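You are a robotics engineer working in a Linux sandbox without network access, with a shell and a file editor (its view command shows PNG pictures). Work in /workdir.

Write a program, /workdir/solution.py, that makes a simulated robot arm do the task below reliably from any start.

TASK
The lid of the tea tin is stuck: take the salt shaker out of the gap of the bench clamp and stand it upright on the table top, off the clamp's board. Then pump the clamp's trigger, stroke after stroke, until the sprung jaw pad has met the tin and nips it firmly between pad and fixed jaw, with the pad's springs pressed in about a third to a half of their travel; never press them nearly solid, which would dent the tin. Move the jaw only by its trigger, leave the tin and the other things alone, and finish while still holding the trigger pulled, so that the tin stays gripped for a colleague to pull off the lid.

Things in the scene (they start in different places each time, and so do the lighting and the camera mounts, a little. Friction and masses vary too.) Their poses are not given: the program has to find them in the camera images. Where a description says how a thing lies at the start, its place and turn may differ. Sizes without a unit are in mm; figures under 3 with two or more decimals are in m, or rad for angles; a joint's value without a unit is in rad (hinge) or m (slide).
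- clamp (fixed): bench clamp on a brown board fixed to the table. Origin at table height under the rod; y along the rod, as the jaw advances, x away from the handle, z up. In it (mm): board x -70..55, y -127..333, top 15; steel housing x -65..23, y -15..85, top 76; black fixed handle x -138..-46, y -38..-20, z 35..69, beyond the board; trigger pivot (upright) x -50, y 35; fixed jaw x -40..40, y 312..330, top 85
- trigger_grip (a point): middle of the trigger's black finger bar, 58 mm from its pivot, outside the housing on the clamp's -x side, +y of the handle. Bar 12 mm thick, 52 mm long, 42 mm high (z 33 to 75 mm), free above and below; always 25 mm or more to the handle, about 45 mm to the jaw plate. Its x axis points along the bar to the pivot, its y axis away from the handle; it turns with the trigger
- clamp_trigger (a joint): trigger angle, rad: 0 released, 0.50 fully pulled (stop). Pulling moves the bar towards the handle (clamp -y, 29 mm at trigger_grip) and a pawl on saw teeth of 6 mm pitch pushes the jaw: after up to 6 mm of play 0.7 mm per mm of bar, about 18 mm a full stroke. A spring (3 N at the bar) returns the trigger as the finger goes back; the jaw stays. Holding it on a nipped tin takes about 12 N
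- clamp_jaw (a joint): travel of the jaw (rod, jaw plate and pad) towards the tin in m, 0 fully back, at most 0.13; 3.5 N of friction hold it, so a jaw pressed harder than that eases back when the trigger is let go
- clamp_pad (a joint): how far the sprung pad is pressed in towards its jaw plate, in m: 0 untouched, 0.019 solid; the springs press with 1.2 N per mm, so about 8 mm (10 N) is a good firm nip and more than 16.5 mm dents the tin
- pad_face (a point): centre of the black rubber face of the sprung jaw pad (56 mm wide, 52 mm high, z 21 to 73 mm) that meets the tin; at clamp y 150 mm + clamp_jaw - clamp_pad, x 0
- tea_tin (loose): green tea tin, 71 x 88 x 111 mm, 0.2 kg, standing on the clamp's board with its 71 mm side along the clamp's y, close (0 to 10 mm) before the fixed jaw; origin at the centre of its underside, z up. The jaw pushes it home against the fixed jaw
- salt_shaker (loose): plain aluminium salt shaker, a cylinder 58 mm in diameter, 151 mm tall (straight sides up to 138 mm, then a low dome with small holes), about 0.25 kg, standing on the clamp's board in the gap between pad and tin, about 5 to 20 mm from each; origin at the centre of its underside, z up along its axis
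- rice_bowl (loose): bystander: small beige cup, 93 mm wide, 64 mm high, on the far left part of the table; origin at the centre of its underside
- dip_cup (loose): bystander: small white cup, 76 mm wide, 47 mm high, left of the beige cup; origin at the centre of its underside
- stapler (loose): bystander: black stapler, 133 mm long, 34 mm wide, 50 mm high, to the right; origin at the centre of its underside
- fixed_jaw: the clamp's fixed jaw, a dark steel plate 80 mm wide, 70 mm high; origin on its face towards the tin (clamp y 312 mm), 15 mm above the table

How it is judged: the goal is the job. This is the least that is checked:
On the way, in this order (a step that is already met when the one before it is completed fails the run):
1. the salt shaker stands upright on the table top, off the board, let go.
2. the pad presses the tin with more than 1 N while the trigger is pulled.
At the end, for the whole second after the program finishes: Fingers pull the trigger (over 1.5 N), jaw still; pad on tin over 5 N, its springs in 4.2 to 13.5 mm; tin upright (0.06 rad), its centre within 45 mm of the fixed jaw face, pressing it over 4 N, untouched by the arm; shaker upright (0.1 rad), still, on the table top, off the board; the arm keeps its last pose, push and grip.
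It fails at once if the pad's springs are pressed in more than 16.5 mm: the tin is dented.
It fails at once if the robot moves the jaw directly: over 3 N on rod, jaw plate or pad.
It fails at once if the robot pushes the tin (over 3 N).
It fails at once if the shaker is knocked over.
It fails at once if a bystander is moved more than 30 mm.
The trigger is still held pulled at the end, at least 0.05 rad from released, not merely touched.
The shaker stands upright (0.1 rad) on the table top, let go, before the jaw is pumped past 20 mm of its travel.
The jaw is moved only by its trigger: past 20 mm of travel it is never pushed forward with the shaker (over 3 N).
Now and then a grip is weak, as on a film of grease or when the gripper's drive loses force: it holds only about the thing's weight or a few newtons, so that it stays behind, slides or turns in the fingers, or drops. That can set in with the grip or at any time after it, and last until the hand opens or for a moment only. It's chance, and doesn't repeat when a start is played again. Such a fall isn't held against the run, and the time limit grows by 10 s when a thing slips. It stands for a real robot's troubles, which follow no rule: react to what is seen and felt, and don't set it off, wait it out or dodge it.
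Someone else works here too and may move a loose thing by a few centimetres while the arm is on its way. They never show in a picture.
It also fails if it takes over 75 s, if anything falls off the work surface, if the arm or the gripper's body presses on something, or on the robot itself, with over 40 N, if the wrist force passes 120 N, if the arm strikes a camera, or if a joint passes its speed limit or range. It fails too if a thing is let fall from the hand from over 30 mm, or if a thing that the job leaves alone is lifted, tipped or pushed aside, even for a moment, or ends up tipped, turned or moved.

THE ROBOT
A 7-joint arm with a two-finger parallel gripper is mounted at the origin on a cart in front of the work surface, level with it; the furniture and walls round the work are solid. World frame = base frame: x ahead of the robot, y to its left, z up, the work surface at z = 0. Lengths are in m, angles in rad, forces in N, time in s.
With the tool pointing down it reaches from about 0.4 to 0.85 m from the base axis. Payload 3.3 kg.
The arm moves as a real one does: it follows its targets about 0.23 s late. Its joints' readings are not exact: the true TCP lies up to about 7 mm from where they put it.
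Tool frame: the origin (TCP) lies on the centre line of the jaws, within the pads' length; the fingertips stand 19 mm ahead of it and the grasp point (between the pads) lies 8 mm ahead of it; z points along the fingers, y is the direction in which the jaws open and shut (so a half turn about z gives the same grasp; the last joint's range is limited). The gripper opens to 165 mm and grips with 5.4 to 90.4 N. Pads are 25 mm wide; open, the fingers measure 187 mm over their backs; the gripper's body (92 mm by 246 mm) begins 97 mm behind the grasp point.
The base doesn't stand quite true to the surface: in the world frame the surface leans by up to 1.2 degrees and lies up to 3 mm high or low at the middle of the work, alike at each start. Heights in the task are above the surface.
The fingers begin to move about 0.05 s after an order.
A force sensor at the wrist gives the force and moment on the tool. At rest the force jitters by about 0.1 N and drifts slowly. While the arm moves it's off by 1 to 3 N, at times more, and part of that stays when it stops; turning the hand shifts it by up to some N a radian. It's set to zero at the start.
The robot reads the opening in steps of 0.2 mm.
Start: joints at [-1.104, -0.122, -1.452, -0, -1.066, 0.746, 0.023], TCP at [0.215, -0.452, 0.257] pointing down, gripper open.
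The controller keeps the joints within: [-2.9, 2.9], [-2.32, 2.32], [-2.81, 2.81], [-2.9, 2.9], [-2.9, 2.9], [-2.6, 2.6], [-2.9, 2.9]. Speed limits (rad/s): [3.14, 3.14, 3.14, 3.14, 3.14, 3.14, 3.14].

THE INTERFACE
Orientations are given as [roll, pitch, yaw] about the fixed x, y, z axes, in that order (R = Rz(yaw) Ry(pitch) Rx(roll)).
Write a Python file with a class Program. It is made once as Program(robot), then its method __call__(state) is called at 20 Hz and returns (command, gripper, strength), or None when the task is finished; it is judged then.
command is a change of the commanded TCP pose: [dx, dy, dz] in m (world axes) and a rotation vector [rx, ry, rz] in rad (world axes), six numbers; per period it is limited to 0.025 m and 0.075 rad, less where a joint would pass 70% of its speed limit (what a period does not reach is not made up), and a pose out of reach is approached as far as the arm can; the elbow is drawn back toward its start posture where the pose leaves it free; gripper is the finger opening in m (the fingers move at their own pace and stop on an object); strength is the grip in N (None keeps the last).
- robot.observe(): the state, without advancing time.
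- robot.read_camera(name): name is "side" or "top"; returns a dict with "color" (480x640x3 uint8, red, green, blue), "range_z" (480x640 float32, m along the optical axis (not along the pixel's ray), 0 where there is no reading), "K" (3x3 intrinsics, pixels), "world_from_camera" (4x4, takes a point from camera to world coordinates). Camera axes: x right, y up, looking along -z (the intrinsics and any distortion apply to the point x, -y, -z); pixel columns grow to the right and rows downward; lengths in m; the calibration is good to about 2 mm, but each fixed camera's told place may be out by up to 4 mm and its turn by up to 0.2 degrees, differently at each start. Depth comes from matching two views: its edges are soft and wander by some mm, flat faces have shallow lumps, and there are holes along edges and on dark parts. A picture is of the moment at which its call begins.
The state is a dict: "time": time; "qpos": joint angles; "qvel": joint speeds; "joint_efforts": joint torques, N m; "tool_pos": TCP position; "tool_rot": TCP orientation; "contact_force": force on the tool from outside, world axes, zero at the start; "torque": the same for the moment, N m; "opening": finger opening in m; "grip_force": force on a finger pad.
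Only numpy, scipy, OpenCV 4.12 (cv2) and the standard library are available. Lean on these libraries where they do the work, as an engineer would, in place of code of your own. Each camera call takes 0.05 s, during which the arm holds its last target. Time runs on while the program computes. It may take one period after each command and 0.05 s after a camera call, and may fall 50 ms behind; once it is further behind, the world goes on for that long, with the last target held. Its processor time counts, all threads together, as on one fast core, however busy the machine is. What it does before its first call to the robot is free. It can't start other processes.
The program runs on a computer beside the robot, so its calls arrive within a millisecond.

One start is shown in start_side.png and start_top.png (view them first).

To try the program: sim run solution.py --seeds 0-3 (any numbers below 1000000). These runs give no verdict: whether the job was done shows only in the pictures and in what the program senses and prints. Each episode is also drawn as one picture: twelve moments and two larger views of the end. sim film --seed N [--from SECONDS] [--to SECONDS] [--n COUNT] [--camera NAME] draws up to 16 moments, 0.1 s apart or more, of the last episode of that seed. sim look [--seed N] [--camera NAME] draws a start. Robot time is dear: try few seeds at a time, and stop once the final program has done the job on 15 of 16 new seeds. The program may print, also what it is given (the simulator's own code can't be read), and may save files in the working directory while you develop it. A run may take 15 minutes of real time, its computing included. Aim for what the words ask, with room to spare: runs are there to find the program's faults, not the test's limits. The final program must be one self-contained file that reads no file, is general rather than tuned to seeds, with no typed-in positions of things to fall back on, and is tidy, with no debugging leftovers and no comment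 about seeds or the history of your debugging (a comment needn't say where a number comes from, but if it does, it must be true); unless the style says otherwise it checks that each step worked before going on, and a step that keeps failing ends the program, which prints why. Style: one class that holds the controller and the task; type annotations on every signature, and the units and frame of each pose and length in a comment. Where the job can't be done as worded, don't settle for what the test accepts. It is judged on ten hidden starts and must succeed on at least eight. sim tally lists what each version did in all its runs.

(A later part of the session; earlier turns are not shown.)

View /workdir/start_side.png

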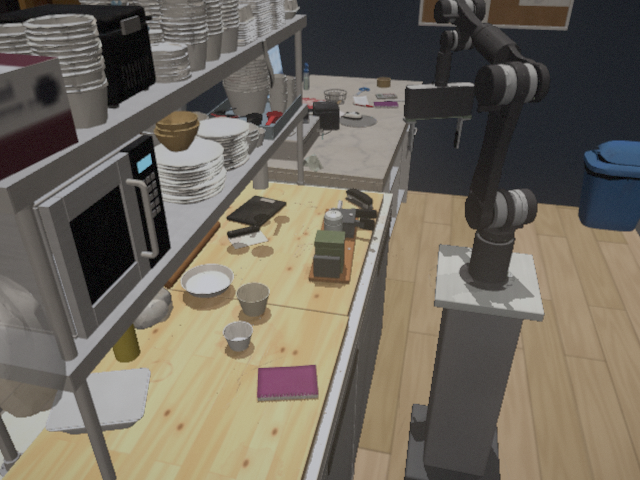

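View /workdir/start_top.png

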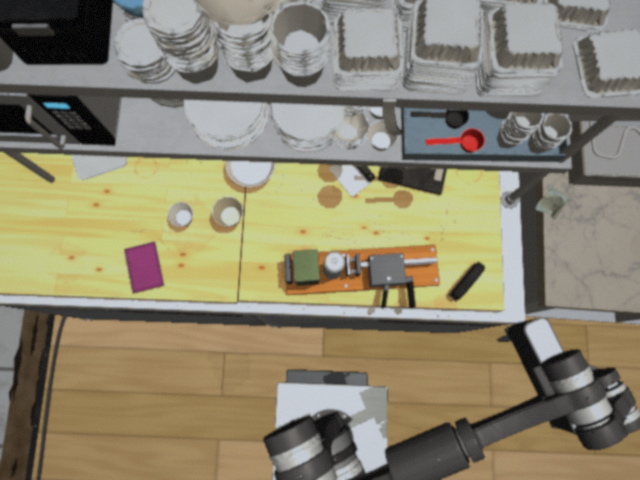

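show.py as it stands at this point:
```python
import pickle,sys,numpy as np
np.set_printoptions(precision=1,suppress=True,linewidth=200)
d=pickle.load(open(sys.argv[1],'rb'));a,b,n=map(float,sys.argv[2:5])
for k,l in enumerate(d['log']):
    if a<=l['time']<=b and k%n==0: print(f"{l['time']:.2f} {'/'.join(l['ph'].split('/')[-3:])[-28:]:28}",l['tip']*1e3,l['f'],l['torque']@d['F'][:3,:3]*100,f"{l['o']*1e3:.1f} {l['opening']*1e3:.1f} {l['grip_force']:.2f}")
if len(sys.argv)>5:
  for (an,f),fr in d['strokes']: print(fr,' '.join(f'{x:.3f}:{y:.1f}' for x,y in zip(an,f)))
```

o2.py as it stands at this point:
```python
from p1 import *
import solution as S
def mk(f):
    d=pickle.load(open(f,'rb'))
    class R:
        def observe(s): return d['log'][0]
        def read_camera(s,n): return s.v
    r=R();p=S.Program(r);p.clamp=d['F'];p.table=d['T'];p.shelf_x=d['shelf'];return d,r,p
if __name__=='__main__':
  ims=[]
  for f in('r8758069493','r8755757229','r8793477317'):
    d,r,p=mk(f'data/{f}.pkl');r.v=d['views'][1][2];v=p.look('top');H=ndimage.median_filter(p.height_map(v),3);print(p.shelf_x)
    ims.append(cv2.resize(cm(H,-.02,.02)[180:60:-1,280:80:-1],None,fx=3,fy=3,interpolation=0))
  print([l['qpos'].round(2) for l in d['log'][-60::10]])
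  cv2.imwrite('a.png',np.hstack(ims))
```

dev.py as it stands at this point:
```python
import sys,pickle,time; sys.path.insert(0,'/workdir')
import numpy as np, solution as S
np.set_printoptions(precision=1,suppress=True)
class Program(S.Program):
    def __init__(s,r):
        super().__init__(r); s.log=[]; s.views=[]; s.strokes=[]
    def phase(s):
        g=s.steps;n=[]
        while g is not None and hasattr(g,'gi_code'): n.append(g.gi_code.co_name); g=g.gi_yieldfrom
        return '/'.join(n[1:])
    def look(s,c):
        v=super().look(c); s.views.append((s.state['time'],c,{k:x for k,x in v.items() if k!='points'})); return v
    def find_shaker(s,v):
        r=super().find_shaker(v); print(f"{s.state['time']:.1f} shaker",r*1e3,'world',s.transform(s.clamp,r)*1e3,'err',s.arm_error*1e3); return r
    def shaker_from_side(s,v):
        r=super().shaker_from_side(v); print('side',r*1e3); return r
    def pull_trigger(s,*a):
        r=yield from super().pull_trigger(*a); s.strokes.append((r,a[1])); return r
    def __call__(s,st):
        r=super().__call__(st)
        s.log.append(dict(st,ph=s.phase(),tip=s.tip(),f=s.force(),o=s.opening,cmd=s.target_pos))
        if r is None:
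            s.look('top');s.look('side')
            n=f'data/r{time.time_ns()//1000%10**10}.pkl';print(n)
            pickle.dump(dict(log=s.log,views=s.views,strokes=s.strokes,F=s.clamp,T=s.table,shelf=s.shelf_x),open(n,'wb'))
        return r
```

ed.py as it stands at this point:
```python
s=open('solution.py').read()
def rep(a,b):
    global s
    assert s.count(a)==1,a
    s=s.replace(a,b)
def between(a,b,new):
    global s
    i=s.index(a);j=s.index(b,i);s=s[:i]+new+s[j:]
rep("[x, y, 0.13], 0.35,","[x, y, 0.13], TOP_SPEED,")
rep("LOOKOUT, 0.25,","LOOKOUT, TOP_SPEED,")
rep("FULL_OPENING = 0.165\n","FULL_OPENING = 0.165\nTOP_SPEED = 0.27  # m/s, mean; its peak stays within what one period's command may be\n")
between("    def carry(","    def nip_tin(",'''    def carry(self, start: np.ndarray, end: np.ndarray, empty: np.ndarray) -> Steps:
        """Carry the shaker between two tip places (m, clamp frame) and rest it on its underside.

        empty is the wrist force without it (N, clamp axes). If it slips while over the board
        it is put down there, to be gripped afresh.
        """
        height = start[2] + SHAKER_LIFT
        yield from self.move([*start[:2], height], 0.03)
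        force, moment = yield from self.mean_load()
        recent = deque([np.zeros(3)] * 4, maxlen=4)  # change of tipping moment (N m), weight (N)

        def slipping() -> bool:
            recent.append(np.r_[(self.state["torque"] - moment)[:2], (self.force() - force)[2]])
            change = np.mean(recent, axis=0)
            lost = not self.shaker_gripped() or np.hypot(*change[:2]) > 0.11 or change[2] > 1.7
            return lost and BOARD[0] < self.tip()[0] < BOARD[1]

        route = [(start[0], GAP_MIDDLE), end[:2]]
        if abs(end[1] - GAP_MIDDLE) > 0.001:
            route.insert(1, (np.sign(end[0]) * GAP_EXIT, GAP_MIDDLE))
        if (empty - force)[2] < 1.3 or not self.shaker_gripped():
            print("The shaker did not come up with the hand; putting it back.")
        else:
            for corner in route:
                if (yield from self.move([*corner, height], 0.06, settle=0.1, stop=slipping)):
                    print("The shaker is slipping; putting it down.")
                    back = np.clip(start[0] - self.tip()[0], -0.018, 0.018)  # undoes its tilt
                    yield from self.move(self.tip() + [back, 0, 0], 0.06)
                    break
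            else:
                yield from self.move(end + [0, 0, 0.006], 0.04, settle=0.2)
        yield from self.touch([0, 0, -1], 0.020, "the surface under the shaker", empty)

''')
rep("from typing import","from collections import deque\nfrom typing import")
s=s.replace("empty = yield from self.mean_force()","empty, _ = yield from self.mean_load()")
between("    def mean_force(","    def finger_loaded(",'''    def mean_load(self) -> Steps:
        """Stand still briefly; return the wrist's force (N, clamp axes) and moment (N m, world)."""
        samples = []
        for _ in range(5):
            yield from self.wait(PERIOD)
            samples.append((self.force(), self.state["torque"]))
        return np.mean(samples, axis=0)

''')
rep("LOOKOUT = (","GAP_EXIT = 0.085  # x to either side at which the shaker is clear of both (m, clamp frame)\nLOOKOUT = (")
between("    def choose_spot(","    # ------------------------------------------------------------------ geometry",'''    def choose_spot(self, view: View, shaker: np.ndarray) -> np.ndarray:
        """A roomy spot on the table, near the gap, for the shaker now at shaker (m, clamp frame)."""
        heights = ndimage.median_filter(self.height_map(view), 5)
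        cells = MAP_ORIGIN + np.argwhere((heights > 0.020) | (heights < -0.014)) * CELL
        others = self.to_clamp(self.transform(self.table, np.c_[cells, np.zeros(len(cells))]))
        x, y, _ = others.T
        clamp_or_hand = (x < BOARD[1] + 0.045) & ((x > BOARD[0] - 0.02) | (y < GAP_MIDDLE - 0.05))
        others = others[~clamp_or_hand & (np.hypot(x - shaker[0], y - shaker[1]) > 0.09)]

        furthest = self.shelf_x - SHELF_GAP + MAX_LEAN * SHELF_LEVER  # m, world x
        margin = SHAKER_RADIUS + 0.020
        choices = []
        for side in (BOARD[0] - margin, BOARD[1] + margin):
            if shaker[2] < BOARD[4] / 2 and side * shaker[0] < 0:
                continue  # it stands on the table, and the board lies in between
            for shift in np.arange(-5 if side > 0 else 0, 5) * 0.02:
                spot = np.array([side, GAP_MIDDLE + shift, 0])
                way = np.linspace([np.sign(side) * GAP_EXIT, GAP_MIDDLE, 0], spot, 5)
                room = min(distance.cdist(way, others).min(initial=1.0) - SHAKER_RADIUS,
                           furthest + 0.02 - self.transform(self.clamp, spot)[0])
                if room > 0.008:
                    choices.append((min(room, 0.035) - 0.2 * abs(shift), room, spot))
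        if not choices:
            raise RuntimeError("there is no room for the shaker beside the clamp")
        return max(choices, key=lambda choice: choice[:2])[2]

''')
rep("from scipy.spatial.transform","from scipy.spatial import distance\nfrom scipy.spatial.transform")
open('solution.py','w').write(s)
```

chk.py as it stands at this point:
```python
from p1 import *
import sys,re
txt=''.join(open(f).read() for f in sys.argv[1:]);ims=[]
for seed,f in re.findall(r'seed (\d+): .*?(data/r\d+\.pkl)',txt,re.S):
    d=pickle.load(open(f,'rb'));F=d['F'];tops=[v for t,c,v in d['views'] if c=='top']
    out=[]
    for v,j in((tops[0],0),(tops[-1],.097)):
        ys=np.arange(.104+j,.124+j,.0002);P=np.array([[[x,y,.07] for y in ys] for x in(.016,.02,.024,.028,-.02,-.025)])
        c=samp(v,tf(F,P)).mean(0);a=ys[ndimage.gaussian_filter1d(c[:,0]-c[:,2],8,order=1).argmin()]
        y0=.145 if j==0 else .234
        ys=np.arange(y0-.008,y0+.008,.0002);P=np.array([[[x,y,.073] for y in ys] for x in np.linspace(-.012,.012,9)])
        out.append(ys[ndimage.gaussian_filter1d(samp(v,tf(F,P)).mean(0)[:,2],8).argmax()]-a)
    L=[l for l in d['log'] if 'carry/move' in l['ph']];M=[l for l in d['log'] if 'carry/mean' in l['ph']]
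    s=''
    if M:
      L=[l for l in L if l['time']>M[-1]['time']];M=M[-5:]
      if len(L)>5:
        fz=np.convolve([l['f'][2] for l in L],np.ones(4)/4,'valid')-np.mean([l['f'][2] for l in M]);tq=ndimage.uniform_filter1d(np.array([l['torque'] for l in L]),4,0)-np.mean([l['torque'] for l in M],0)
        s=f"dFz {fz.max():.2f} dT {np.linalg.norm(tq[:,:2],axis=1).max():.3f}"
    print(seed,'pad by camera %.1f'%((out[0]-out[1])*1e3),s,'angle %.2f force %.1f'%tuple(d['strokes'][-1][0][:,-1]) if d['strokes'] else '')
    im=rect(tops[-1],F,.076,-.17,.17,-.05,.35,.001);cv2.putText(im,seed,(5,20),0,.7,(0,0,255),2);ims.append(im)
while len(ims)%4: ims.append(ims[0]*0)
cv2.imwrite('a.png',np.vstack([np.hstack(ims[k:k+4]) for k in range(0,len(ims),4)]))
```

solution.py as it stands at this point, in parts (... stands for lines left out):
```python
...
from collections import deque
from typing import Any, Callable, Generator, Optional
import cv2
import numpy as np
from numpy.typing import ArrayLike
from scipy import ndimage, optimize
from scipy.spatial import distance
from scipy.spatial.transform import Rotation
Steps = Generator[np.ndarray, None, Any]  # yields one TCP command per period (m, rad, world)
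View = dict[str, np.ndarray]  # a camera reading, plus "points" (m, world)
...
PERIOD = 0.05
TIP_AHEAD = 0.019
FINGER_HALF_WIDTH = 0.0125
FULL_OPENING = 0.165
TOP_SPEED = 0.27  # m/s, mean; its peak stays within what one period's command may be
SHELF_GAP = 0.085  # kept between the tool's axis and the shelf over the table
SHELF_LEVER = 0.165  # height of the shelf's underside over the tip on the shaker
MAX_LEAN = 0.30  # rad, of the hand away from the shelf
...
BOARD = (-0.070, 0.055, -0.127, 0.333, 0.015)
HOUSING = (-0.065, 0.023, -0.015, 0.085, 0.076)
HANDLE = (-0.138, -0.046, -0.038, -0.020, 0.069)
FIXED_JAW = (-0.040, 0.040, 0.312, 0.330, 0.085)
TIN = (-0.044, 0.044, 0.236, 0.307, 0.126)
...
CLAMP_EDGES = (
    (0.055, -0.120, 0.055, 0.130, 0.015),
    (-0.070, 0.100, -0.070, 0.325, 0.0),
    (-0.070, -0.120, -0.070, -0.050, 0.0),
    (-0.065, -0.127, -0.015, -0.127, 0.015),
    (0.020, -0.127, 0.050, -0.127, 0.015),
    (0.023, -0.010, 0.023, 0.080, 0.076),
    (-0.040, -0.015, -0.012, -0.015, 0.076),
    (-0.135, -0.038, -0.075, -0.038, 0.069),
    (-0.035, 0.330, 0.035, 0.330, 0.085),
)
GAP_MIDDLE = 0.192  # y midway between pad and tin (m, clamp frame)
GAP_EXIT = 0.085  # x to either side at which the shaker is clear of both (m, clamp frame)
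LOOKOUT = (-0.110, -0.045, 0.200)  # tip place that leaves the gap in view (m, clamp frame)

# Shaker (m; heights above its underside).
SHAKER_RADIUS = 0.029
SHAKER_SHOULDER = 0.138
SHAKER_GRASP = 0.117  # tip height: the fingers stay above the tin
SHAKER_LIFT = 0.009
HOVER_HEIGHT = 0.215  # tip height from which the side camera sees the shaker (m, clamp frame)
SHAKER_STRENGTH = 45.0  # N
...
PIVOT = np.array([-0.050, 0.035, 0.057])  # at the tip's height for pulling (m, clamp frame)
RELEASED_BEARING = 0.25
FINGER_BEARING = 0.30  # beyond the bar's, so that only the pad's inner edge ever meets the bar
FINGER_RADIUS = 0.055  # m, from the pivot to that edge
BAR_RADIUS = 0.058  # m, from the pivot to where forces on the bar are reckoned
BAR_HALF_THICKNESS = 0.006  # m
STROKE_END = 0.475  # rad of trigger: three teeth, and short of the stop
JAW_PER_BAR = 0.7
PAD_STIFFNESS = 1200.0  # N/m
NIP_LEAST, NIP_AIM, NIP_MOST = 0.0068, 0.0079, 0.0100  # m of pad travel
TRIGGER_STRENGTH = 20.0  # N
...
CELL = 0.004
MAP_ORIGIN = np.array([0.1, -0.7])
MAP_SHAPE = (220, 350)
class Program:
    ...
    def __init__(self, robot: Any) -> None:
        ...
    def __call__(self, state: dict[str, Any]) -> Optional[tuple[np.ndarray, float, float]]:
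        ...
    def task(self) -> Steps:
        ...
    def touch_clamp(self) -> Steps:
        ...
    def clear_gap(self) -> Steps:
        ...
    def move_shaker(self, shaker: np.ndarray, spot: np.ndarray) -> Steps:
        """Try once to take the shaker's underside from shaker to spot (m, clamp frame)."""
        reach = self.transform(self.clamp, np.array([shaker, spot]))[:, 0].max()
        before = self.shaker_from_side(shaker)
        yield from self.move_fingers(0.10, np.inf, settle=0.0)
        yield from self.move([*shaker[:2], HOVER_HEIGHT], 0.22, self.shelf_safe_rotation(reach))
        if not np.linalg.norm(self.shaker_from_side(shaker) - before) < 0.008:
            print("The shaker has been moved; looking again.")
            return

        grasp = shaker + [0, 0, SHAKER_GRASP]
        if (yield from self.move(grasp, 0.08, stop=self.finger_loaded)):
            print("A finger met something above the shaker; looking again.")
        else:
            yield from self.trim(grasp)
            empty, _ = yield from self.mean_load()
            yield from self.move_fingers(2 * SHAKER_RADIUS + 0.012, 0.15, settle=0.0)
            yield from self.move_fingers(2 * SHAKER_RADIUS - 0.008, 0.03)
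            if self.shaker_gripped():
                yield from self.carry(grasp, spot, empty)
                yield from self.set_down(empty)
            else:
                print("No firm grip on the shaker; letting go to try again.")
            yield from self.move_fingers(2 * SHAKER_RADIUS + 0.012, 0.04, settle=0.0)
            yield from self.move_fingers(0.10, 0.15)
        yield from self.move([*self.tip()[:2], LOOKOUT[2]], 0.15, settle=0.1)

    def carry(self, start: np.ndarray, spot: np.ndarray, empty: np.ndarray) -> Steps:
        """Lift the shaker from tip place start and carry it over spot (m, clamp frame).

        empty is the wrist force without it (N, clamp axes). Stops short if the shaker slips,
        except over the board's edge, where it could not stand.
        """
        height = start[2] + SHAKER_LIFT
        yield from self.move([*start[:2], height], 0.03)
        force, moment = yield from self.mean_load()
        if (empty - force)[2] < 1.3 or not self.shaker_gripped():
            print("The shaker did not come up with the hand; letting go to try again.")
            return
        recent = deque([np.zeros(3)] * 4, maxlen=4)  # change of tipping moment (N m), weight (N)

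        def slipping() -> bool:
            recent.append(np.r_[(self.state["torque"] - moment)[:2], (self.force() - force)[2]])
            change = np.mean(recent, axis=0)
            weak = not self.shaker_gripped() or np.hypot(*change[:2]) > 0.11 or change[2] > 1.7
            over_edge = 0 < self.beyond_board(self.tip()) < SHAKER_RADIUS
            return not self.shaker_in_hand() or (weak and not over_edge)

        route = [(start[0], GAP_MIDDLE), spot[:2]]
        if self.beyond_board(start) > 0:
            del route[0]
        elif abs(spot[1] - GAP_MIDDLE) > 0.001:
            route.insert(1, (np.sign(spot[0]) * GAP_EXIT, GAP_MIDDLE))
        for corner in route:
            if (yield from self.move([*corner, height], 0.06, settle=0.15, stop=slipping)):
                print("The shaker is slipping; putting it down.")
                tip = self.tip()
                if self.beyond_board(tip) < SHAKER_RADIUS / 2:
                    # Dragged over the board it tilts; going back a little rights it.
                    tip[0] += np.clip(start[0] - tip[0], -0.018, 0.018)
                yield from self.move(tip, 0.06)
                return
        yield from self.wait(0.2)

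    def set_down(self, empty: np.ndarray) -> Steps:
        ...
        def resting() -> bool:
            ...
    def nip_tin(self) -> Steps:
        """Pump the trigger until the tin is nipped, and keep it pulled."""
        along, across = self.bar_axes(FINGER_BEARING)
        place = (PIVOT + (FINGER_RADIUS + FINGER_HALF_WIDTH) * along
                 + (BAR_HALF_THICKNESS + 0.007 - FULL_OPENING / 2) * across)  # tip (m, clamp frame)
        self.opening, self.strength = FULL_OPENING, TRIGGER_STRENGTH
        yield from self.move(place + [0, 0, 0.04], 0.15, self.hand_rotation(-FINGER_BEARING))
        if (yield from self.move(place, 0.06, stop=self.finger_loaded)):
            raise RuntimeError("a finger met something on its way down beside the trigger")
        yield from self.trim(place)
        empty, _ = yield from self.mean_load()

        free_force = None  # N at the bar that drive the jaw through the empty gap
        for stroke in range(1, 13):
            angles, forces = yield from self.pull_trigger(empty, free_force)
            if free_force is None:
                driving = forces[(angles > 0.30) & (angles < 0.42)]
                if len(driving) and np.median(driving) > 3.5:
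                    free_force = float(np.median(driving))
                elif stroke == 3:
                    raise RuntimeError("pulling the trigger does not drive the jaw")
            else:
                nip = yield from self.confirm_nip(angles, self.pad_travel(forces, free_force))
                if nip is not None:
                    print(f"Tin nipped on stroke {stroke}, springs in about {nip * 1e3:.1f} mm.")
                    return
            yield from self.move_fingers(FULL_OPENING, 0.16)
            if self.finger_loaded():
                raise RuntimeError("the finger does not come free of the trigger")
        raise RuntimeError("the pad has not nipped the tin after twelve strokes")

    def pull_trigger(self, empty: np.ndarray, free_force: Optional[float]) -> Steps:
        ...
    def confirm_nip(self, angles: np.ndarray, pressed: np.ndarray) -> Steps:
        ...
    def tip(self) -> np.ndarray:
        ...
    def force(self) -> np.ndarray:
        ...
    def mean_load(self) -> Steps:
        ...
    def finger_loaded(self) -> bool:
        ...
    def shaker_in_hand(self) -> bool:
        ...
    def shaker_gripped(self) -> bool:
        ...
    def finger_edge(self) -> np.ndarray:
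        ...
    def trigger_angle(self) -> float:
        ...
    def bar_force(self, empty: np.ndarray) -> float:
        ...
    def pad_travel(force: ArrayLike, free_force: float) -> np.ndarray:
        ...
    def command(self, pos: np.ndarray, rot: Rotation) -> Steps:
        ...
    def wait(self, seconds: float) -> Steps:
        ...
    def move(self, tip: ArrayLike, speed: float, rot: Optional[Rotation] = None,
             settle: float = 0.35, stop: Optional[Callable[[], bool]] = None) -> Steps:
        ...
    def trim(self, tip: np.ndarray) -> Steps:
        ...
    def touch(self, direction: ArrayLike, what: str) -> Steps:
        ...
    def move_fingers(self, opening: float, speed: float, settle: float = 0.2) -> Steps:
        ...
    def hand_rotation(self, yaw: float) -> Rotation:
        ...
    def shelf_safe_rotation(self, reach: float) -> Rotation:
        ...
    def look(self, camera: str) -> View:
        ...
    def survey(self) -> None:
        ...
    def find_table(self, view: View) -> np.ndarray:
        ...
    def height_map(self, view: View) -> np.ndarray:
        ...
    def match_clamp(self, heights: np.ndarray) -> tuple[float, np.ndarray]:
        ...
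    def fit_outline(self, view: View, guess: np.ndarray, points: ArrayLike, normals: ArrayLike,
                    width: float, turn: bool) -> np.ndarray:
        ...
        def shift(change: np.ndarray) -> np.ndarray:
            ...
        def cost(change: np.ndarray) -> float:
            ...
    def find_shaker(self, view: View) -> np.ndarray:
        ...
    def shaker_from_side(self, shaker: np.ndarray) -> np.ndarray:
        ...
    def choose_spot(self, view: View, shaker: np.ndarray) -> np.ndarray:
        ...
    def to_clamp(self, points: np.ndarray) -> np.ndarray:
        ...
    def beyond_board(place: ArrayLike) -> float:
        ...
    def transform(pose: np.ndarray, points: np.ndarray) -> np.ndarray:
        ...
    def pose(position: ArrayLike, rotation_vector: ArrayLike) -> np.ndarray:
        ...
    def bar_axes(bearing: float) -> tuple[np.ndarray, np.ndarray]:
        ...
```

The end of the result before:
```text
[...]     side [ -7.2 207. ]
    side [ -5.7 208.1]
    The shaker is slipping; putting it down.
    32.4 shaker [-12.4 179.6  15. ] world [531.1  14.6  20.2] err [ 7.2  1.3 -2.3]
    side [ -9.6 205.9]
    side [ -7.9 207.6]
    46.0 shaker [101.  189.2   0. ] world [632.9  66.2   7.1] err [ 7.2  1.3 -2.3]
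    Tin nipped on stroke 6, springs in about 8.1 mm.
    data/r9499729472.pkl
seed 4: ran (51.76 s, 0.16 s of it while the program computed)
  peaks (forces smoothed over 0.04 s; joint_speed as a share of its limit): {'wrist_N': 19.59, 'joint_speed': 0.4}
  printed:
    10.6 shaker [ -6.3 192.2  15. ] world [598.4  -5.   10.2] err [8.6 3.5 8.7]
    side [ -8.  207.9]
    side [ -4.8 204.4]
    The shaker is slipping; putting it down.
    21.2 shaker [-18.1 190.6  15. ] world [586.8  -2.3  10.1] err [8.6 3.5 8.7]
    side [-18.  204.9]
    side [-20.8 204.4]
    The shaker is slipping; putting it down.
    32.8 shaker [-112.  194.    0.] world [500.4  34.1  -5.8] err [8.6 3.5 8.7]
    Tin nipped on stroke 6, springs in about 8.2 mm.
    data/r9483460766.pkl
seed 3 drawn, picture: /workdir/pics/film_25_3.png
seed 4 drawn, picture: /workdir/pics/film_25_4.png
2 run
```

```bash
cd /workdir; python3 show.py data/r9499729472.pkl 14.6 18.6 2;echo; python3 show.py data/r9499729472.pkl 24.6 28.4 2; cat > o5.py <<'E'
from o2 import *
import glob,sys
np.set_printoptions(precision=1,suppress=True)
ims=[]
for f in sys.argv[1:] or sorted(glob.glob('data/r*.pkl')):
    d,r,p=mk(f);L=d['log'];F=d['F']
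    k=[i for i,l in enumerate(L) if 'carry' in l['ph']]
    if not k: continue
    k=k[0];T=[v for t,c,v in d['views'] if c=='top'];r.v=T[1];v=p.look('top');s=p.find_shaker(v)
    P=p.to_clamp(v['points']);m=P[(P[:,2]>.15)&(P[:,2]<.18)&(np.linalg.norm((P-s)[:,:2],axis=1)<.05)].mean(0)
    r.v=T[-1];e=p.find_shaker(p.look('top'));kk=[l for l in L if 'carry' in l['ph'] or 'set_down' in l['ph']][-1]
    j=next(i for i in range(k-16,k) if L[i]['grip_force']>0.02)
    print(f,'yaw %.2f'%np.arctan2(F[1,0],F[0,0]),'fit',s[:2]*1e3,'depth-fit',(m-s)[:2]*1e3,'first contact %.1f'%((L[j]['opening']-.0571)*500),'Tx %.2f'%((L[j+1]['torque']-L[k-18]['torque'])@F[:3,0]),'end seen-tip',(e-kk['tip'])[:2]*1e3)
    im=rect(v,F,.153,-.08,.04,.13,.26);cv2.circle(im,(round((.26-s[1])*2000),round((.04-s[0])*2000)),58,(0,0,255));ims.append(im)
while len(ims)%5: ims.append(ims[0]*0)
cv2.imwrite('a.png',np.vstack([np.hstack(ims[k:k+5]) for k in range(0,len(ims),5)]))
E
python3 o5.py
```

View /workdir/a.png

```text
14.60 move_shaker/move/command     [ -8.7 185.4 161.8] [-0.8 -0.6 -0.2] [ 9.2 26.9  0.3] 100.0 100.1 0.00
14.70 move_shaker/move/command     [ -8.8 185.5 151.2] [-1.1  0.6 -0.3] [10.4 28.4 -0.5] 100.0 100.1 0.00
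14.80 move_shaker/move/command     [ -8.9 185.5 143. ] [-0.7 -0.4 -0.6] [ 9.2 27.4  0.1] 100.0 100.1 0.00
14.90 move_shaker/move/command     [ -9.  185.5 137.7] [-1.1 -0.  -0.8] [10.3 27.4  0.4] 100.0 100.1 0.00
15.00 move_shaker/move/command     [ -8.8 185.4 135.3] [-0.5  0.3 -0.6] [ 7.9 29.1 -0.7] 100.0 100.1 0.00
15.10 move_shaker/move/command     [ -8.7 185.4 134.3] [-0.6  0.1  0.2] [ 8.4 27.3 -0.5] 100.0 100.1 0.00
15.20 move_shaker/trim/wait        [ -8.7 185.4 133.8] [-0.4  0.1 -0.1] [10.  26.8 -0.9] 100.0 100.1 0.00
15.30 move_shaker/trim/wait        [ -8.5 185.4 133.3] [-0.7 -0.1 -0. ] [10.1 26.2  0.7] 100.0 100.1 0.00
15.40 move_shaker/mean_load/wait   [ -8.4 185.5 132.6] [-0.3  0.5 -0.4] [ 9.8 23.9  0.3] 100.0 100.1 0.00
15.50 move_shaker/mean_load/wait   [ -8.4 185.5 132.2] [-0.2  0.2 -0.2] [ 9.6 28.3  1.9] 100.0 100.1 0.00
15.60 move_shaker/mean_load/wait   [ -8.3 185.5 132. ] [-0.3  0.4 -0.5] [ 9.5 27.4  1. ] 100.0 100.1 0.00
15.70 ove_shaker/move_fingers/wait [ -8.3 185.5 131.9] [-0.2  0.1 -0.2] [ 8.5 25.6  0.1] 88.0 100.1 0.00
15.80 ove_shaker/move_fingers/wait [ -8.3 185.5 131.9] [-0.4  0.1 -0.2] [ 9.6 26.2  0.3] 76.0 91.3 0.00
15.90 ove_shaker/move_fingers/wait [ -8.2 185.5 131.9] [-0.6  0.3 -0.2] [11.  28.5 -1.1] 68.6 79.8 0.00
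16.00 ove_shaker/move_fingers/wait [ -8.2 185.5 131.9] [-0.3  0.  -0.2] [ 8.4 26.8 -0.5] 65.7 70.3 0.00
16.10 ove_shaker/move_fingers/wait [ -8.  185.5 131.9] [-0.2  1.  -0.1] [25.6 18.1  3.8] 62.9 66.6 0.37
16.20 ove_shaker/move_fingers/wait [ -8.  185.5 131.9] [-0.3  0.6  0. ] [22.  23.3  1.5] 60.0 63.6 0.26
16.30 ove_shaker/move_fingers/wait [ -8.  185.5 131.9] [-0.2  0.7  0.4] [22.2 22.4  1.4] 57.1 60.8 0.28
16.40 ove_shaker/move_fingers/wait [ -8.  185.5 131.9] [-0.6  0.6  0.1] [18.2 22.2  2. ] 54.3 57.8 1.74
16.50 ove_shaker/move_fingers/wait [ -8.  185.5 131.9] [-0.4  0.5  0.7] [11.2 24.6  0.9] 51.4 56.9 44.98
16.60 ove_shaker/move_fingers/wait [ -8.  185.5 131.9] [-0.5  0.8  0.6] [13.7 22.9  2. ] 50.0 56.9 44.98
16.70 ove_shaker/move_fingers/wait [ -8.  185.5 131.9] [-0.4  0.6  1. ] [13.7 21.3  2.8] 50.0 56.9 44.98
16.80 carry/move/command           [ -8.1 185.5 131.8] [-0.2  0.6  0.8] [15.6 20.1  1.1] 50.0 56.9 44.98
16.90 carry/move/command           [ -8.2 185.6 131.7] [-0.1  1.3 -0.8] [22.2 21.1  0.8] 50.0 59.5 0.19
17.00 carry/move/command           [ -8.6 185.7 131.6] [-0.1  0.4 -0.2] [14.1 20.   0.9] 50.0 60.8 0.12
17.10 carry/move/command           [ -9.6 186.  131.9] [-0.1  0.7 -0.7] [11.  26.  -0.7] 50.0 61.0 0.04
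17.20 carry/move/command           [ -9.7 186.1 135.1] [ 0.   0.4 -0.5] [10.6 26.7  1.5] 50.0 61.0 0.00
17.30 carry/move/command           [ -9.  185.9 138.6] [-0.2 -0.2 -0.6] [ 7.6 24.5 -1.3] 50.0 61.0 0.00
17.40 carry/move/command           [ -8.8 185.9 140.5] [-0.5  0.3 -0.6] [11.8 26.5  0.9] 50.0 61.0 0.00
17.50 carry/mean_load/wait         [ -8.8 185.7 141.4] [-0.6  0.2 -0.4] [ 9.2 26.3 -0.6] 50.0 61.0 0.00
17.60 carry/mean_load/wait         [ -8.9 185.6 141.8] [-0.2  0.6 -0.5] [13.3 26.3  0.7] 50.0 61.0 0.10
17.70 carry/mean_load/wait         [ -8.9 185.5 142. ] [ 0.   0.5 -0.6] [15.7 24.9  1.1] 50.0 61.0 0.14
17.80 set_down/move/command        [ -8.9 185.5 142.1] [-0.3  0.6 -0.5] [16.6 26.   2.2] 50.0 61.0 0.15
17.90 set_down/move/command        [ -8.9 185.4 142.1] [-0.5  0.5 -0.7] [15.8 27.1  0.4] 50.0 61.0 0.15
18.00 set_down/move/command        [ -8.9 185.3 142.3] [-0.1  0.5 -0.6] [15.3 26.1  0.4] 50.0 61.0 0.15
18.10 set_down/move/command        [ -8.7 185.2 142. ] [-0.7  1.3  0.7] [28.9 16.   3.1] 50.0 61.0 0.38
18.20 ove_shaker/move_fingers/wait [ -9.3 185.3 140.9] [-0.5  0.6 -0.2] [25.9 22.7  1.1] 53.6 61.0 0.32
18.30 ove_shaker/move_fingers/wait [ -9.3 185.  141.1] [ 0.4  0.6 -0.4] [17.5 23.3  1.6] 57.3 61.0 0.15
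18.40 ove_shaker/move_fingers/wait [-10.  185.1 141.1] [-0.5  0.5 -0.5] [16.4 23.8 -0.9] 60.9 61.0 0.15
18.50 ove_shaker/move_fingers/wait [-10.4 185.1 141.2] [-0.1  0.4 -0.6] [16.7 26.3  0.3] 64.5 61.0 0.16
18.60 ove_shaker/move_fingers/wait [-10.1 185.  141.9] [-0.   0.4 -0.3] [10.2 25.5  0.3] 68.2 63.6 0.00

24.65 move_shaker/mean_load/wait   [-10.8 179.4 132.3] [-0.   0.2 -0.1] [10.9 26.3 -1.1] 100.0 100.1 0.00
24.75 move_shaker/mean_load/wait   [-10.8 179.5 132.1] [-0.3  0.2 -0.1] [ 9.3 25.8 -0.2] 100.0 100.1 0.00
24.85 ove_shaker/move_fingers/wait [-10.8 179.4 132. ] [-0.3  0.3 -0.1] [ 9.9 28.  -0.5] 94.0 100.1 0.00
24.95 ove_shaker/move_fingers/wait [-10.7 179.4 131.9] [-0.3  0.3 -0.1] [10.6 27.2 -0.4] 82.0 96.5 0.00
25.05 ove_shaker/move_fingers/wait [-10.7 179.4 131.9] [-0.3  0.4 -0.2] [10.7 26.6  1. ] 70.0 85.6 0.00
25.15 ove_shaker/move_fingers/wait [-10.7 179.4 131.9] [-0.1  0.4 -0. ] [ 9.5 26.7 -0.5] 67.1 73.8 0.00
25.25 ove_shaker/move_fingers/wait [-10.5 179.5 131.9] [0.3 1.  0.3] [29.5 18.9  2.2] 64.3 68.3 0.38
25.35 ove_shaker/move_fingers/wait [-10.5 179.5 131.9] [0.  0.7 0.3] [23.5 20.4  1.8] 61.4 65.1 0.28
25.45 ove_shaker/move_fingers/wait [-10.5 179.5 131.9] [-0.   0.9  0.4] [22.9 22.1  0.9] 58.6 62.1 0.28
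25.55 ove_shaker/move_fingers/wait [-10.5 179.5 131.9] [-0.1  1.1  0.5] [30.  19.7  3.1] 55.7 59.3 0.38
25.65 ove_shaker/move_fingers/wait [-10.5 179.5 132. ] [-0.2  1.2  0.8] [32.1 20.2  3.4] 52.9 56.9 42.69
25.75 ove_shaker/move_fingers/wait [-10.4 179.5 131.9] [-0.2  1.4  1.1] [33.  21.9  5.6] 50.0 56.9 45.01
25.85 ove_shaker/move_fingers/wait [-10.4 179.5 131.9] [-0.4  1.2  1.5] [33.2 22.1  2.7] 50.0 56.9 45.01
25.95 ove_shaker/move_fingers/wait [-10.4 179.5 131.9] [-0.2  1.4  1.5] [32.9 21.8  3.1] 50.0 56.9 45.01
26.05 carry/move/command           [-10.5 179.5 131.9] [-0.3  1.3  1.7] [32.4 20.3  1.9] 50.0 56.9 45.01
26.15 carry/move/command           [-10.6 179.5 131.9] [0.4 1.5 1.8] [34.5 13.6  4.6] 50.0 56.9 45.01
26.25 carry/move/command           [-11.  179.7 131.9] [0.8 1.4 1.6] [34.  -6.7  8.6] 50.0 56.9 45.01
26.35 carry/move/command           [-12.9 180.3 132.5] [-0.4  0.4 -3.5] [17.3 41.4 -0.1] 50.0 56.9 45.01
26.45 carry/move/command           [-12.7 180.2 135.8] [ 0.3  0.3 -2.7] [10.4 34.6 -1.3] 50.0 56.9 45.01
26.55 carry/move/command           [-11.8 180.  138.9] [-0.4  0.4 -2.2] [14.3 31.6  0.3] 50.0 56.9 45.01
26.65 carry/move/command           [-11.6 179.8 140.5] [-0.5  0.4 -2.7] [16.8 33.6  1. ] 50.0 56.9 45.01
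26.75 carry/mean_load/wait         [-11.5 179.7 141.3] [-0.2  0.4 -2.7] [18.5 35.   2.6] 50.0 56.9 45.01
26.85 carry/mean_load/wait         [-11.5 179.6 141.7] [-0.2  0.5 -3. ] [22.4 34.2  1.3] 50.0 56.9 45.01
26.95 carry/move/command           [-11.4 179.5 142. ] [-0.2  0.5 -3. ] [24.6 36.2  1.2] 50.0 56.9 45.01
27.05 carry/move/command           [-11.4 179.5 142.1] [-0.2  0.6 -2.9] [26.8 34.9  1.6] 50.0 56.9 45.01
27.15 carry/move/command           [-11.4 179.9 142.7] [-0.5  0.1 -3.3] [10.4 34.8 -0.2] 50.0 56.9 45.01
27.25 carry/move/command           [-11.  181.7 144.4] [-0.5 -0.2 -2.8] [-8.6 39.5 -4.7] 50.0 56.9 45.01
27.35 carry/move/command           [-10.4 187.3 144.5] [-1.4  1.3 -2.8] [12.4 45.8 -0.5] 50.0 56.9 45.01
27.45 carry/move/command           [-10.8 186.6 144.5] [-0.1  0.3 -2.8] [11.9 34.2 -1.2] 50.0 56.9 45.01
27.55 carry/move/command           [-11.8 185.5 144.5] [-0.7  0.4 -3.7] [10.2 36.7  0.1] 50.0 56.9 45.01
27.65 carry/move/command           [-11.7 185.  145.3] [-0.5  0.  -2.7] [14.4 33.2  0.4] 50.0 56.9 45.01
27.75 carry/move/command           [-11.5 184.7 145.8] [-0.5  0.2 -2.5] [13.1 34.5 -0.3] 50.0 56.9 45.01
27.85 carry/move/command           [-11.4 184.5 146. ] [-0.4  0.1 -2.7] [11.8 32.7 -0. ] 50.0 56.9 45.01
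27.95 set_down/move/command        [-11.3 184.3 145.9] [-0.3  0.1 -2.8] [15.  34.1 -0.6] 50.0 56.9 45.01
28.05 set_down/move/command        [-11.4 184.2 145.8] [-0.5  0.3 -2.8] [14.8 35.   1.2] 50.0 56.9 45.01
28.15 set_down/move/command        [-11.3 184.  145.6] [-0.  -0.  -2.3] [11.9 31.8  0.9] 50.0 56.9 45.01
28.25 set_down/move/command        [-11.8 184.1 143.1] [-0.5 -0.3 -3.4] [11.1 33.4 -0.9] 50.0 56.9 45.01
28.35 set_down/move/command        [-12.3 184.2 140.7] [-0.5  0.4 -2.2] [13.4 36.8  0.5] 50.0 56.9 45.01
data/r8627033521.pkl yaw -0.17 fit [-13.4 197.7] depth-fit [-2.  -1.3] first contact 1.9 Tx 0.28 end seen-tip [ 0.4 -1.4]
data/r8694227143.pkl yaw -0.03 fit [-22.2 196.5] depth-fit [-1.2  1.1] first contact 0.4 Tx -0.01 end seen-tip [ 1.1 -0.6]
data/r8798338875.pkl yaw 0.34 fit [-11.3 190.2] depth-fit [0.  6.5] first contact 4.0 Tx 0.06 end seen-tip [ 1.2 -4.1]
data/r8807826637.pkl yaw 0.41 fit [-20.9 195. ] depth-fit [-1.7  0.3] first contact 3.3 Tx 0.20 end seen-tip [ 0.9 -1.3]
data/r8825833191.pkl yaw -0.23 fit [  2.  194.8] depth-fit [-3.2  0.3] first contact 0.4 Tx 0.13 end seen-tip [ 1.  -1.6]
data/r9225105107.pkl yaw -0.10 fit [  0.6 194.3] depth-fit [-6.4 -0.9] first contact 2.5 Tx 0.24 end seen-tip [-1.5 -0.9]
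data/r9227952250.pkl yaw 0.07 fit [-15.  189.3] depth-fit [-2.7  1.1] first contact 3.3 Tx 0.12 end seen-tip [ 1.2 -2.6]
data/r9229552357.pkl yaw -0.25 fit [ -9.3 190.6] depth-fit [-2.4 -5. ] first contact 4.7 Tx 0.09 end seen-tip [ 2.5 -3.9]
data/r9237823271.pkl yaw -0.02 fit [ -7.7 195.1] depth-fit [-1.4  2.2] first contact 2.5 Tx 0.07 end seen-tip [ 2.4 -2.4]
data/r9300123628.pkl yaw 0.01 fit [-26.6 191.2] depth-fit [-1.6 -1.1] first contact 1.1 Tx 0.06 end seen-tip [ 0.4 -2.3]
data/r9300779577.pkl yaw 0.28 fit [-20.2 195.1] depth-fit [-6.5  3.5] first contact 2.5 Tx 0.15 end seen-tip [ 0.3 -2.2]
data/r9306584297.pkl yaw -0.27 fit [-14.4 190.6] depth-fit [-3.7 -1.2] first contact 2.5 Tx 0.06 end seen-tip [ 2.3 -1.5]
data/r9307409486.pkl yaw -0.23 fit [-13.6 195. ] depth-fit [-0.1 -0.8] first contact 2.5 Tx 0.07 end seen-tip [ 1.9 -2.1]
data/r9483460766.pkl yaw -0.36 fit [ -6.2 192.3] depth-fit [0.7 2.8] first contact 3.3 Tx 0.21 end seen-tip [-2.4  3.6]
data/r9499729472.pkl yaw 0.38 fit [ -8.2 185.5] depth-fit [-2.4  1.6] first contact 5.6 Tx 0.15 end seen-tip [-1.4 -2.7]
```

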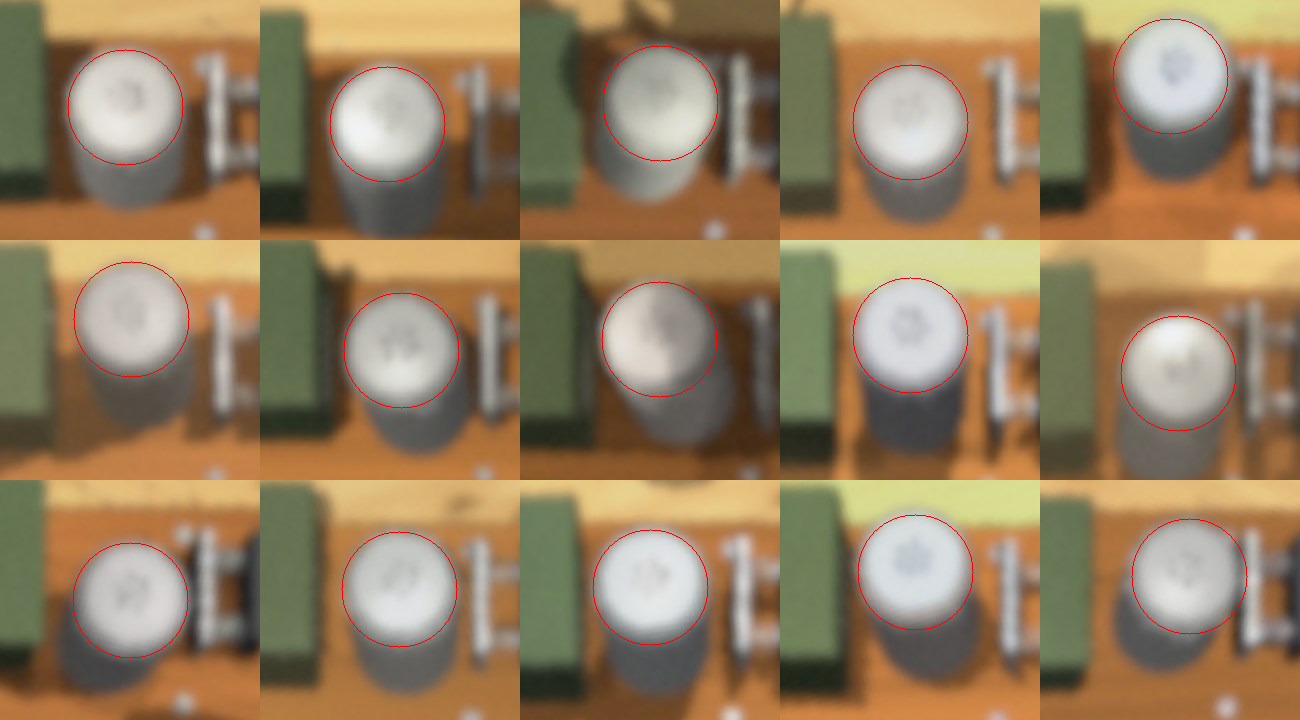

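```bash
cd /workdir; python3 - <<'E'
exec(open('ed.py').read().split('rep("[x, y')[0])
rep("GAP_MIDDLE = 0.192","GAP_MIDDLE = 0.194")
between("            empty, _ = yield from self.mean_load()\n            yield from self.move_fingers(2","            if self.shaker_gripped():",'''            empty, moment = yield from self.mean_load()
            grasp = yield from self.centre_on_shaker(grasp, moment)
            yield from self.move_fingers(2 * SHAKER_RADIUS - 0.008, 0.04)
''')
rep("    def carry(",'''    def centre_on_shaker(self, grasp: np.ndarray, empty_moment: np.ndarray) -> Steps:
        """Close until one pad grazes the shaker, then shift the hand to even up the two sides.

        Takes and returns the tip place (m, clamp frame); empty_moment is in N m, world axes.
        """
        yield from self.move_fingers(2 * SHAKER_RADIUS + 0.016, 0.15, settle=0.0)
        while self.state["grip_force"] < 0.05 and self.opening > 2 * SHAKER_RADIUS:
            self.opening -= 0.025 * PERIOD
            yield from self.wait(PERIOD)
        offset = self.state["opening"] / 2 - SHAKER_RADIUS
        _, moment = yield from self.mean_load()
        roll = (moment - empty_moment)[0]  # positive when the finger on world +y touches
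        if abs(roll) > 0.04:
            grasp = grasp + np.array([0, np.sign(roll) * offset, 0]) @ self.clamp[:3, :3]
            yield from self.move(grasp, 0.03, settle=0.15)
        return grasp

    def carry(''')
between("        height = start[2] + SHAKER_LIFT","                print(\"The shaker is slipping",'''        height = start[2] + SHAKER_LIFT
        route = [spot[:2]]
        yield from self.move([*start[:2], height], 0.03, settle=0.15)
        if self.beyond_board(start) < 0:
            yield from self.move([start[0], GAP_MIDDLE, height], 0.02, settle=0.1)
            if abs(spot[1] - GAP_MIDDLE) > 0.001:
                route.insert(0, np.array([np.sign(spot[0]) * GAP_EXIT, GAP_MIDDLE]))
        yield from self.wait(0.2)
        force, moment = yield from self.mean_load()
        if (empty - force)[2] < 1.3 or not self.shaker_gripped():
            print("The shaker did not come up with the hand; letting go to try again.")
            return
        recent = deque([(0.0, 0.0)] * 4, maxlen=4)

        def slipping() -> bool:
            recent.append(((self.state["torque"] - moment)[1], (self.force() - force)[2]))
            drag, relief = np.mean(recent, axis=0)  # N m about the jaws' axis, N of weight
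            weak = not self.shaker_gripped() or abs(drag) > 0.11 or relief > 1.7
            over_edge = 0 < self.beyond_board(self.tip()) < SHAKER_RADIUS
            return not self.shaker_in_hand() or (weak and not over_edge)

        for corner in route:
            speed = np.clip(np.linalg.norm(corner - self.tip()[:2]) / 1.0, 0.01, 0.06)
            if (yield from self.move([*corner, height], speed, settle=0.15, stop=slipping)):
''')
rep("""            speed = np.clip(np.linalg.norm(corner - self.tip()[:2]) / 1.0, 0.01, 0.06)
""","""            # Each leg takes a second or more, so that inertia does not feel like a slip.
            speed = np.clip(np.linalg.norm(corner - self.tip()[:2]), 0.01, 0.06)
""")
open('solution.py','w').write(s)
E
cat > short.py <<'E'
import sys; sys.path.insert(0,'/workdir')
import dev
class Program(dev.Program):
    def centre_on_shaker(s,g,m):
        s.look('side'); r=yield from super().centre_on_shaker(g,m); print('shift',(r-g)*1e3); return r
    def carry(s,*a):
        yield from s.wait(.1); raise RuntimeError('short test')
E
sim run short.py --seeds 3,20,23,24,1 | grep -v drawn | tee out4.txt
cat > o6.py <<'E'
from o2 import *
import re,sys
np.set_printoptions(precision=1,suppress=True)
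ims=[]
for f in re.findall(r'data/r\d+\.pkl',open(sys.argv[1]).read()):
    d,r,p=mk(f);r.v=d['views'][1][2];s=p.find_shaker(p.look('top'));col=[];o=[]
    for t,c,v in d['views'][2:5]:
        r.v=v;view=p.look('side');lev=p.table@np.linalg.inv(p.find_table(view));Q=tf(lev,view['points'])-tf(p.clamp,s)
        Q=Q[(np.hypot(Q[:,0],Q[:,1])<.1)&(Q[:,2]>.125)&(Q[:,2]<.16)]
        u=tf(p.clamp,s)-view['world_from_camera'][:3,3];u=np.array([-u[1],u[0]])/np.hypot(*u[:2]);l=Q[:,:2]@u
        o.append(np.percentile(l,[2,98])*1e3)
        im=np.zeros((300,300,3),np.uint8);cv2.circle(im,(150,150),44,(0,0,255))
        for q in Q: cv2.circle(im,(int(150+q[0]*1500),int(150+q[1]*1500)),1,(255,255,255))
        col.append(im)
    ims.append(np.vstack(col));print(o,[(round(l['opening']*1e3,1),round(l['grip_force'],2)) for l in d['log'][-16:-4]])
cv2.imwrite('a.png',np.hstack(ims))
E
python3 o6.py out4.txt
```

View /workdir/a.png

```text
seed 3: ran (19.39 s, 0.19 s of it while the program computed)
  peaks (forces smoothed over 0.04 s; joint_speed as a share of its limit): {'wrist_N': 8.79, 'joint_speed': 0.28}
  printed:
    11.8 shaker [ -8.  185.4  15. ] world [533.   21.7  20.3] err [ 7.2  1.3 -2.3]
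    side [ -2.7 208.4]
    side [ -2.6 212. ]
    shift [ 2.   4.8 -0.1]
    Giving up: short test
    data/r9689650147.pkl
seed 20: ran (19.22 s, 0.17 s of it while the program computed)
  peaks (forces smoothed over 0.04 s; joint_speed as a share of its limit): {'wrist_N': 7.93, 'joint_speed': 0.27}
  printed:
    11.6 shaker [-11.3 190.3  15. ] world [530.7  76.5  21.2] err [ 6.1  3.4 -2.5]
    side [ -0.4 206.1]
    side [ -0.6 205.6]
    shift [ 1.3  3.7 -0. ]
    Giving up: short test
    data/r9692776663.pkl
seed 23: ran (19.02 s, 0.17 s of it while the program computed)
  peaks (forces smoothed over 0.04 s; joint_speed as a share of its limit): {'wrist_N': 15.54, 'joint_speed': 0.31}
  printed:
    11.4 shaker [ -9.3 190.8  15. ] world [574.9  94.3  27. ] err [ 4.1  3.  -6.5]
    side [-15.1 205.2]
    side [-15.  205.7]
    shift [-1.   3.8 -0.1]
    Giving up: short test
    data/r9696945891.pkl
seed 24: ran (19.92 s, 0.17 s of it while the program computed)
  peaks (forces smoothed over 0.04 s; joint_speed as a share of its limit): {'wrist_N': 7.06, 'joint_speed': 0.27}
  printed:
    12.2 shaker [ -7.6 195.1  15. ] world [634.7  59.4  24.2] err [11.5 -4.9 -3.7]
    side [ -8.5 199.7]
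    side [ -6.3 198. ]
    shift [-0.   2.1 -0. ]
    Giving up: short test
    data/r9697186119.pkl
seed 1: ran (18.72 s, 0.17 s of it while the program computed)
  peaks (forces smoothed over 0.04 s; joint_speed as a share of its limit): {'wrist_N': 15.63, 'joint_speed': 0.23}
  printed:
    11.0 shaker [-12.4 189.5  15. ] world [512.3  -1.3   5.5] err [ 6.5 -5.  12.7]
    side [-16.7 201.3]
    side [-17.3 200.8]
    shift [ 0.2  1.5 -0. ]
    Giving up: short test
    data/r9725858765.pkl
5 run
[array([-19.2,  20.8]), array([-21.6,  21.3]), array([-25.6,  24.1])] [(66.6, 0.0), (66.6, 0.0), (65.3, 0.0), (63.6, 0.0), (61.9, 0.0), (60.1, 0.0), (58.4, 0.36), (56.9, 44.97), (56.9, 44.96), (56.9, 44.96), (56.9, 44.96), (56.9, 44.96)]
[array([-14. ,  25.3]), array([-13.4,  28.5]), array([-14.7,  31.2])] [(64.0, 0.0), (64.0, 0.0), (64.0, 0.0), (64.0, 0.0), (62.7, 0.0), (61.0, 0.0), (59.0, 0.0), (57.3, 18.96), (56.9, 45.0), (56.9, 45.0), (56.9, 45.0), (56.9, 45.0)]
[array([-25.5,  22.6]), array([-18.9,  24.8]), array([-30.4,  28.5])] [(64.0, 0.0), (64.0, 0.0), (64.0, 0.0), (64.0, 0.0), (62.7, 0.0), (61.0, 0.0), (59.0, 0.0), (57.3, 30.39), (57.1, 45.0), (57.1, 45.0), (57.1, 45.0), (57.1, 39.47)]
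[array([-23.3,  17. ]), array([-22.8,  20.7]), array([-27.2,  22.6])] [(60.3, 0.0), (60.3, 0.0), (60.3, 0.0), (60.3, 0.0), (60.3, 0.0), (59.1, 0.0), (57.7, 0.19), (56.9, 44.98), (56.9, 44.98), (56.9, 44.98), (56.9, 44.97), (56.9, 44.98)]
[array([-21.3,  16.5]), array([-24.5,  13.2]), array([-28.7,  16.8])] [(59.0, 0.17), (59.0, 0.0), (59.0, 0.0), (59.0, 0.0), (59.0, 0.0), (59.0, 0.0), (57.8, 4.39), (57.1, 45.01), (57.1, 45.0), (57.1, 45.0), (57.1, 45.0), (57.1, 45.0)]
```

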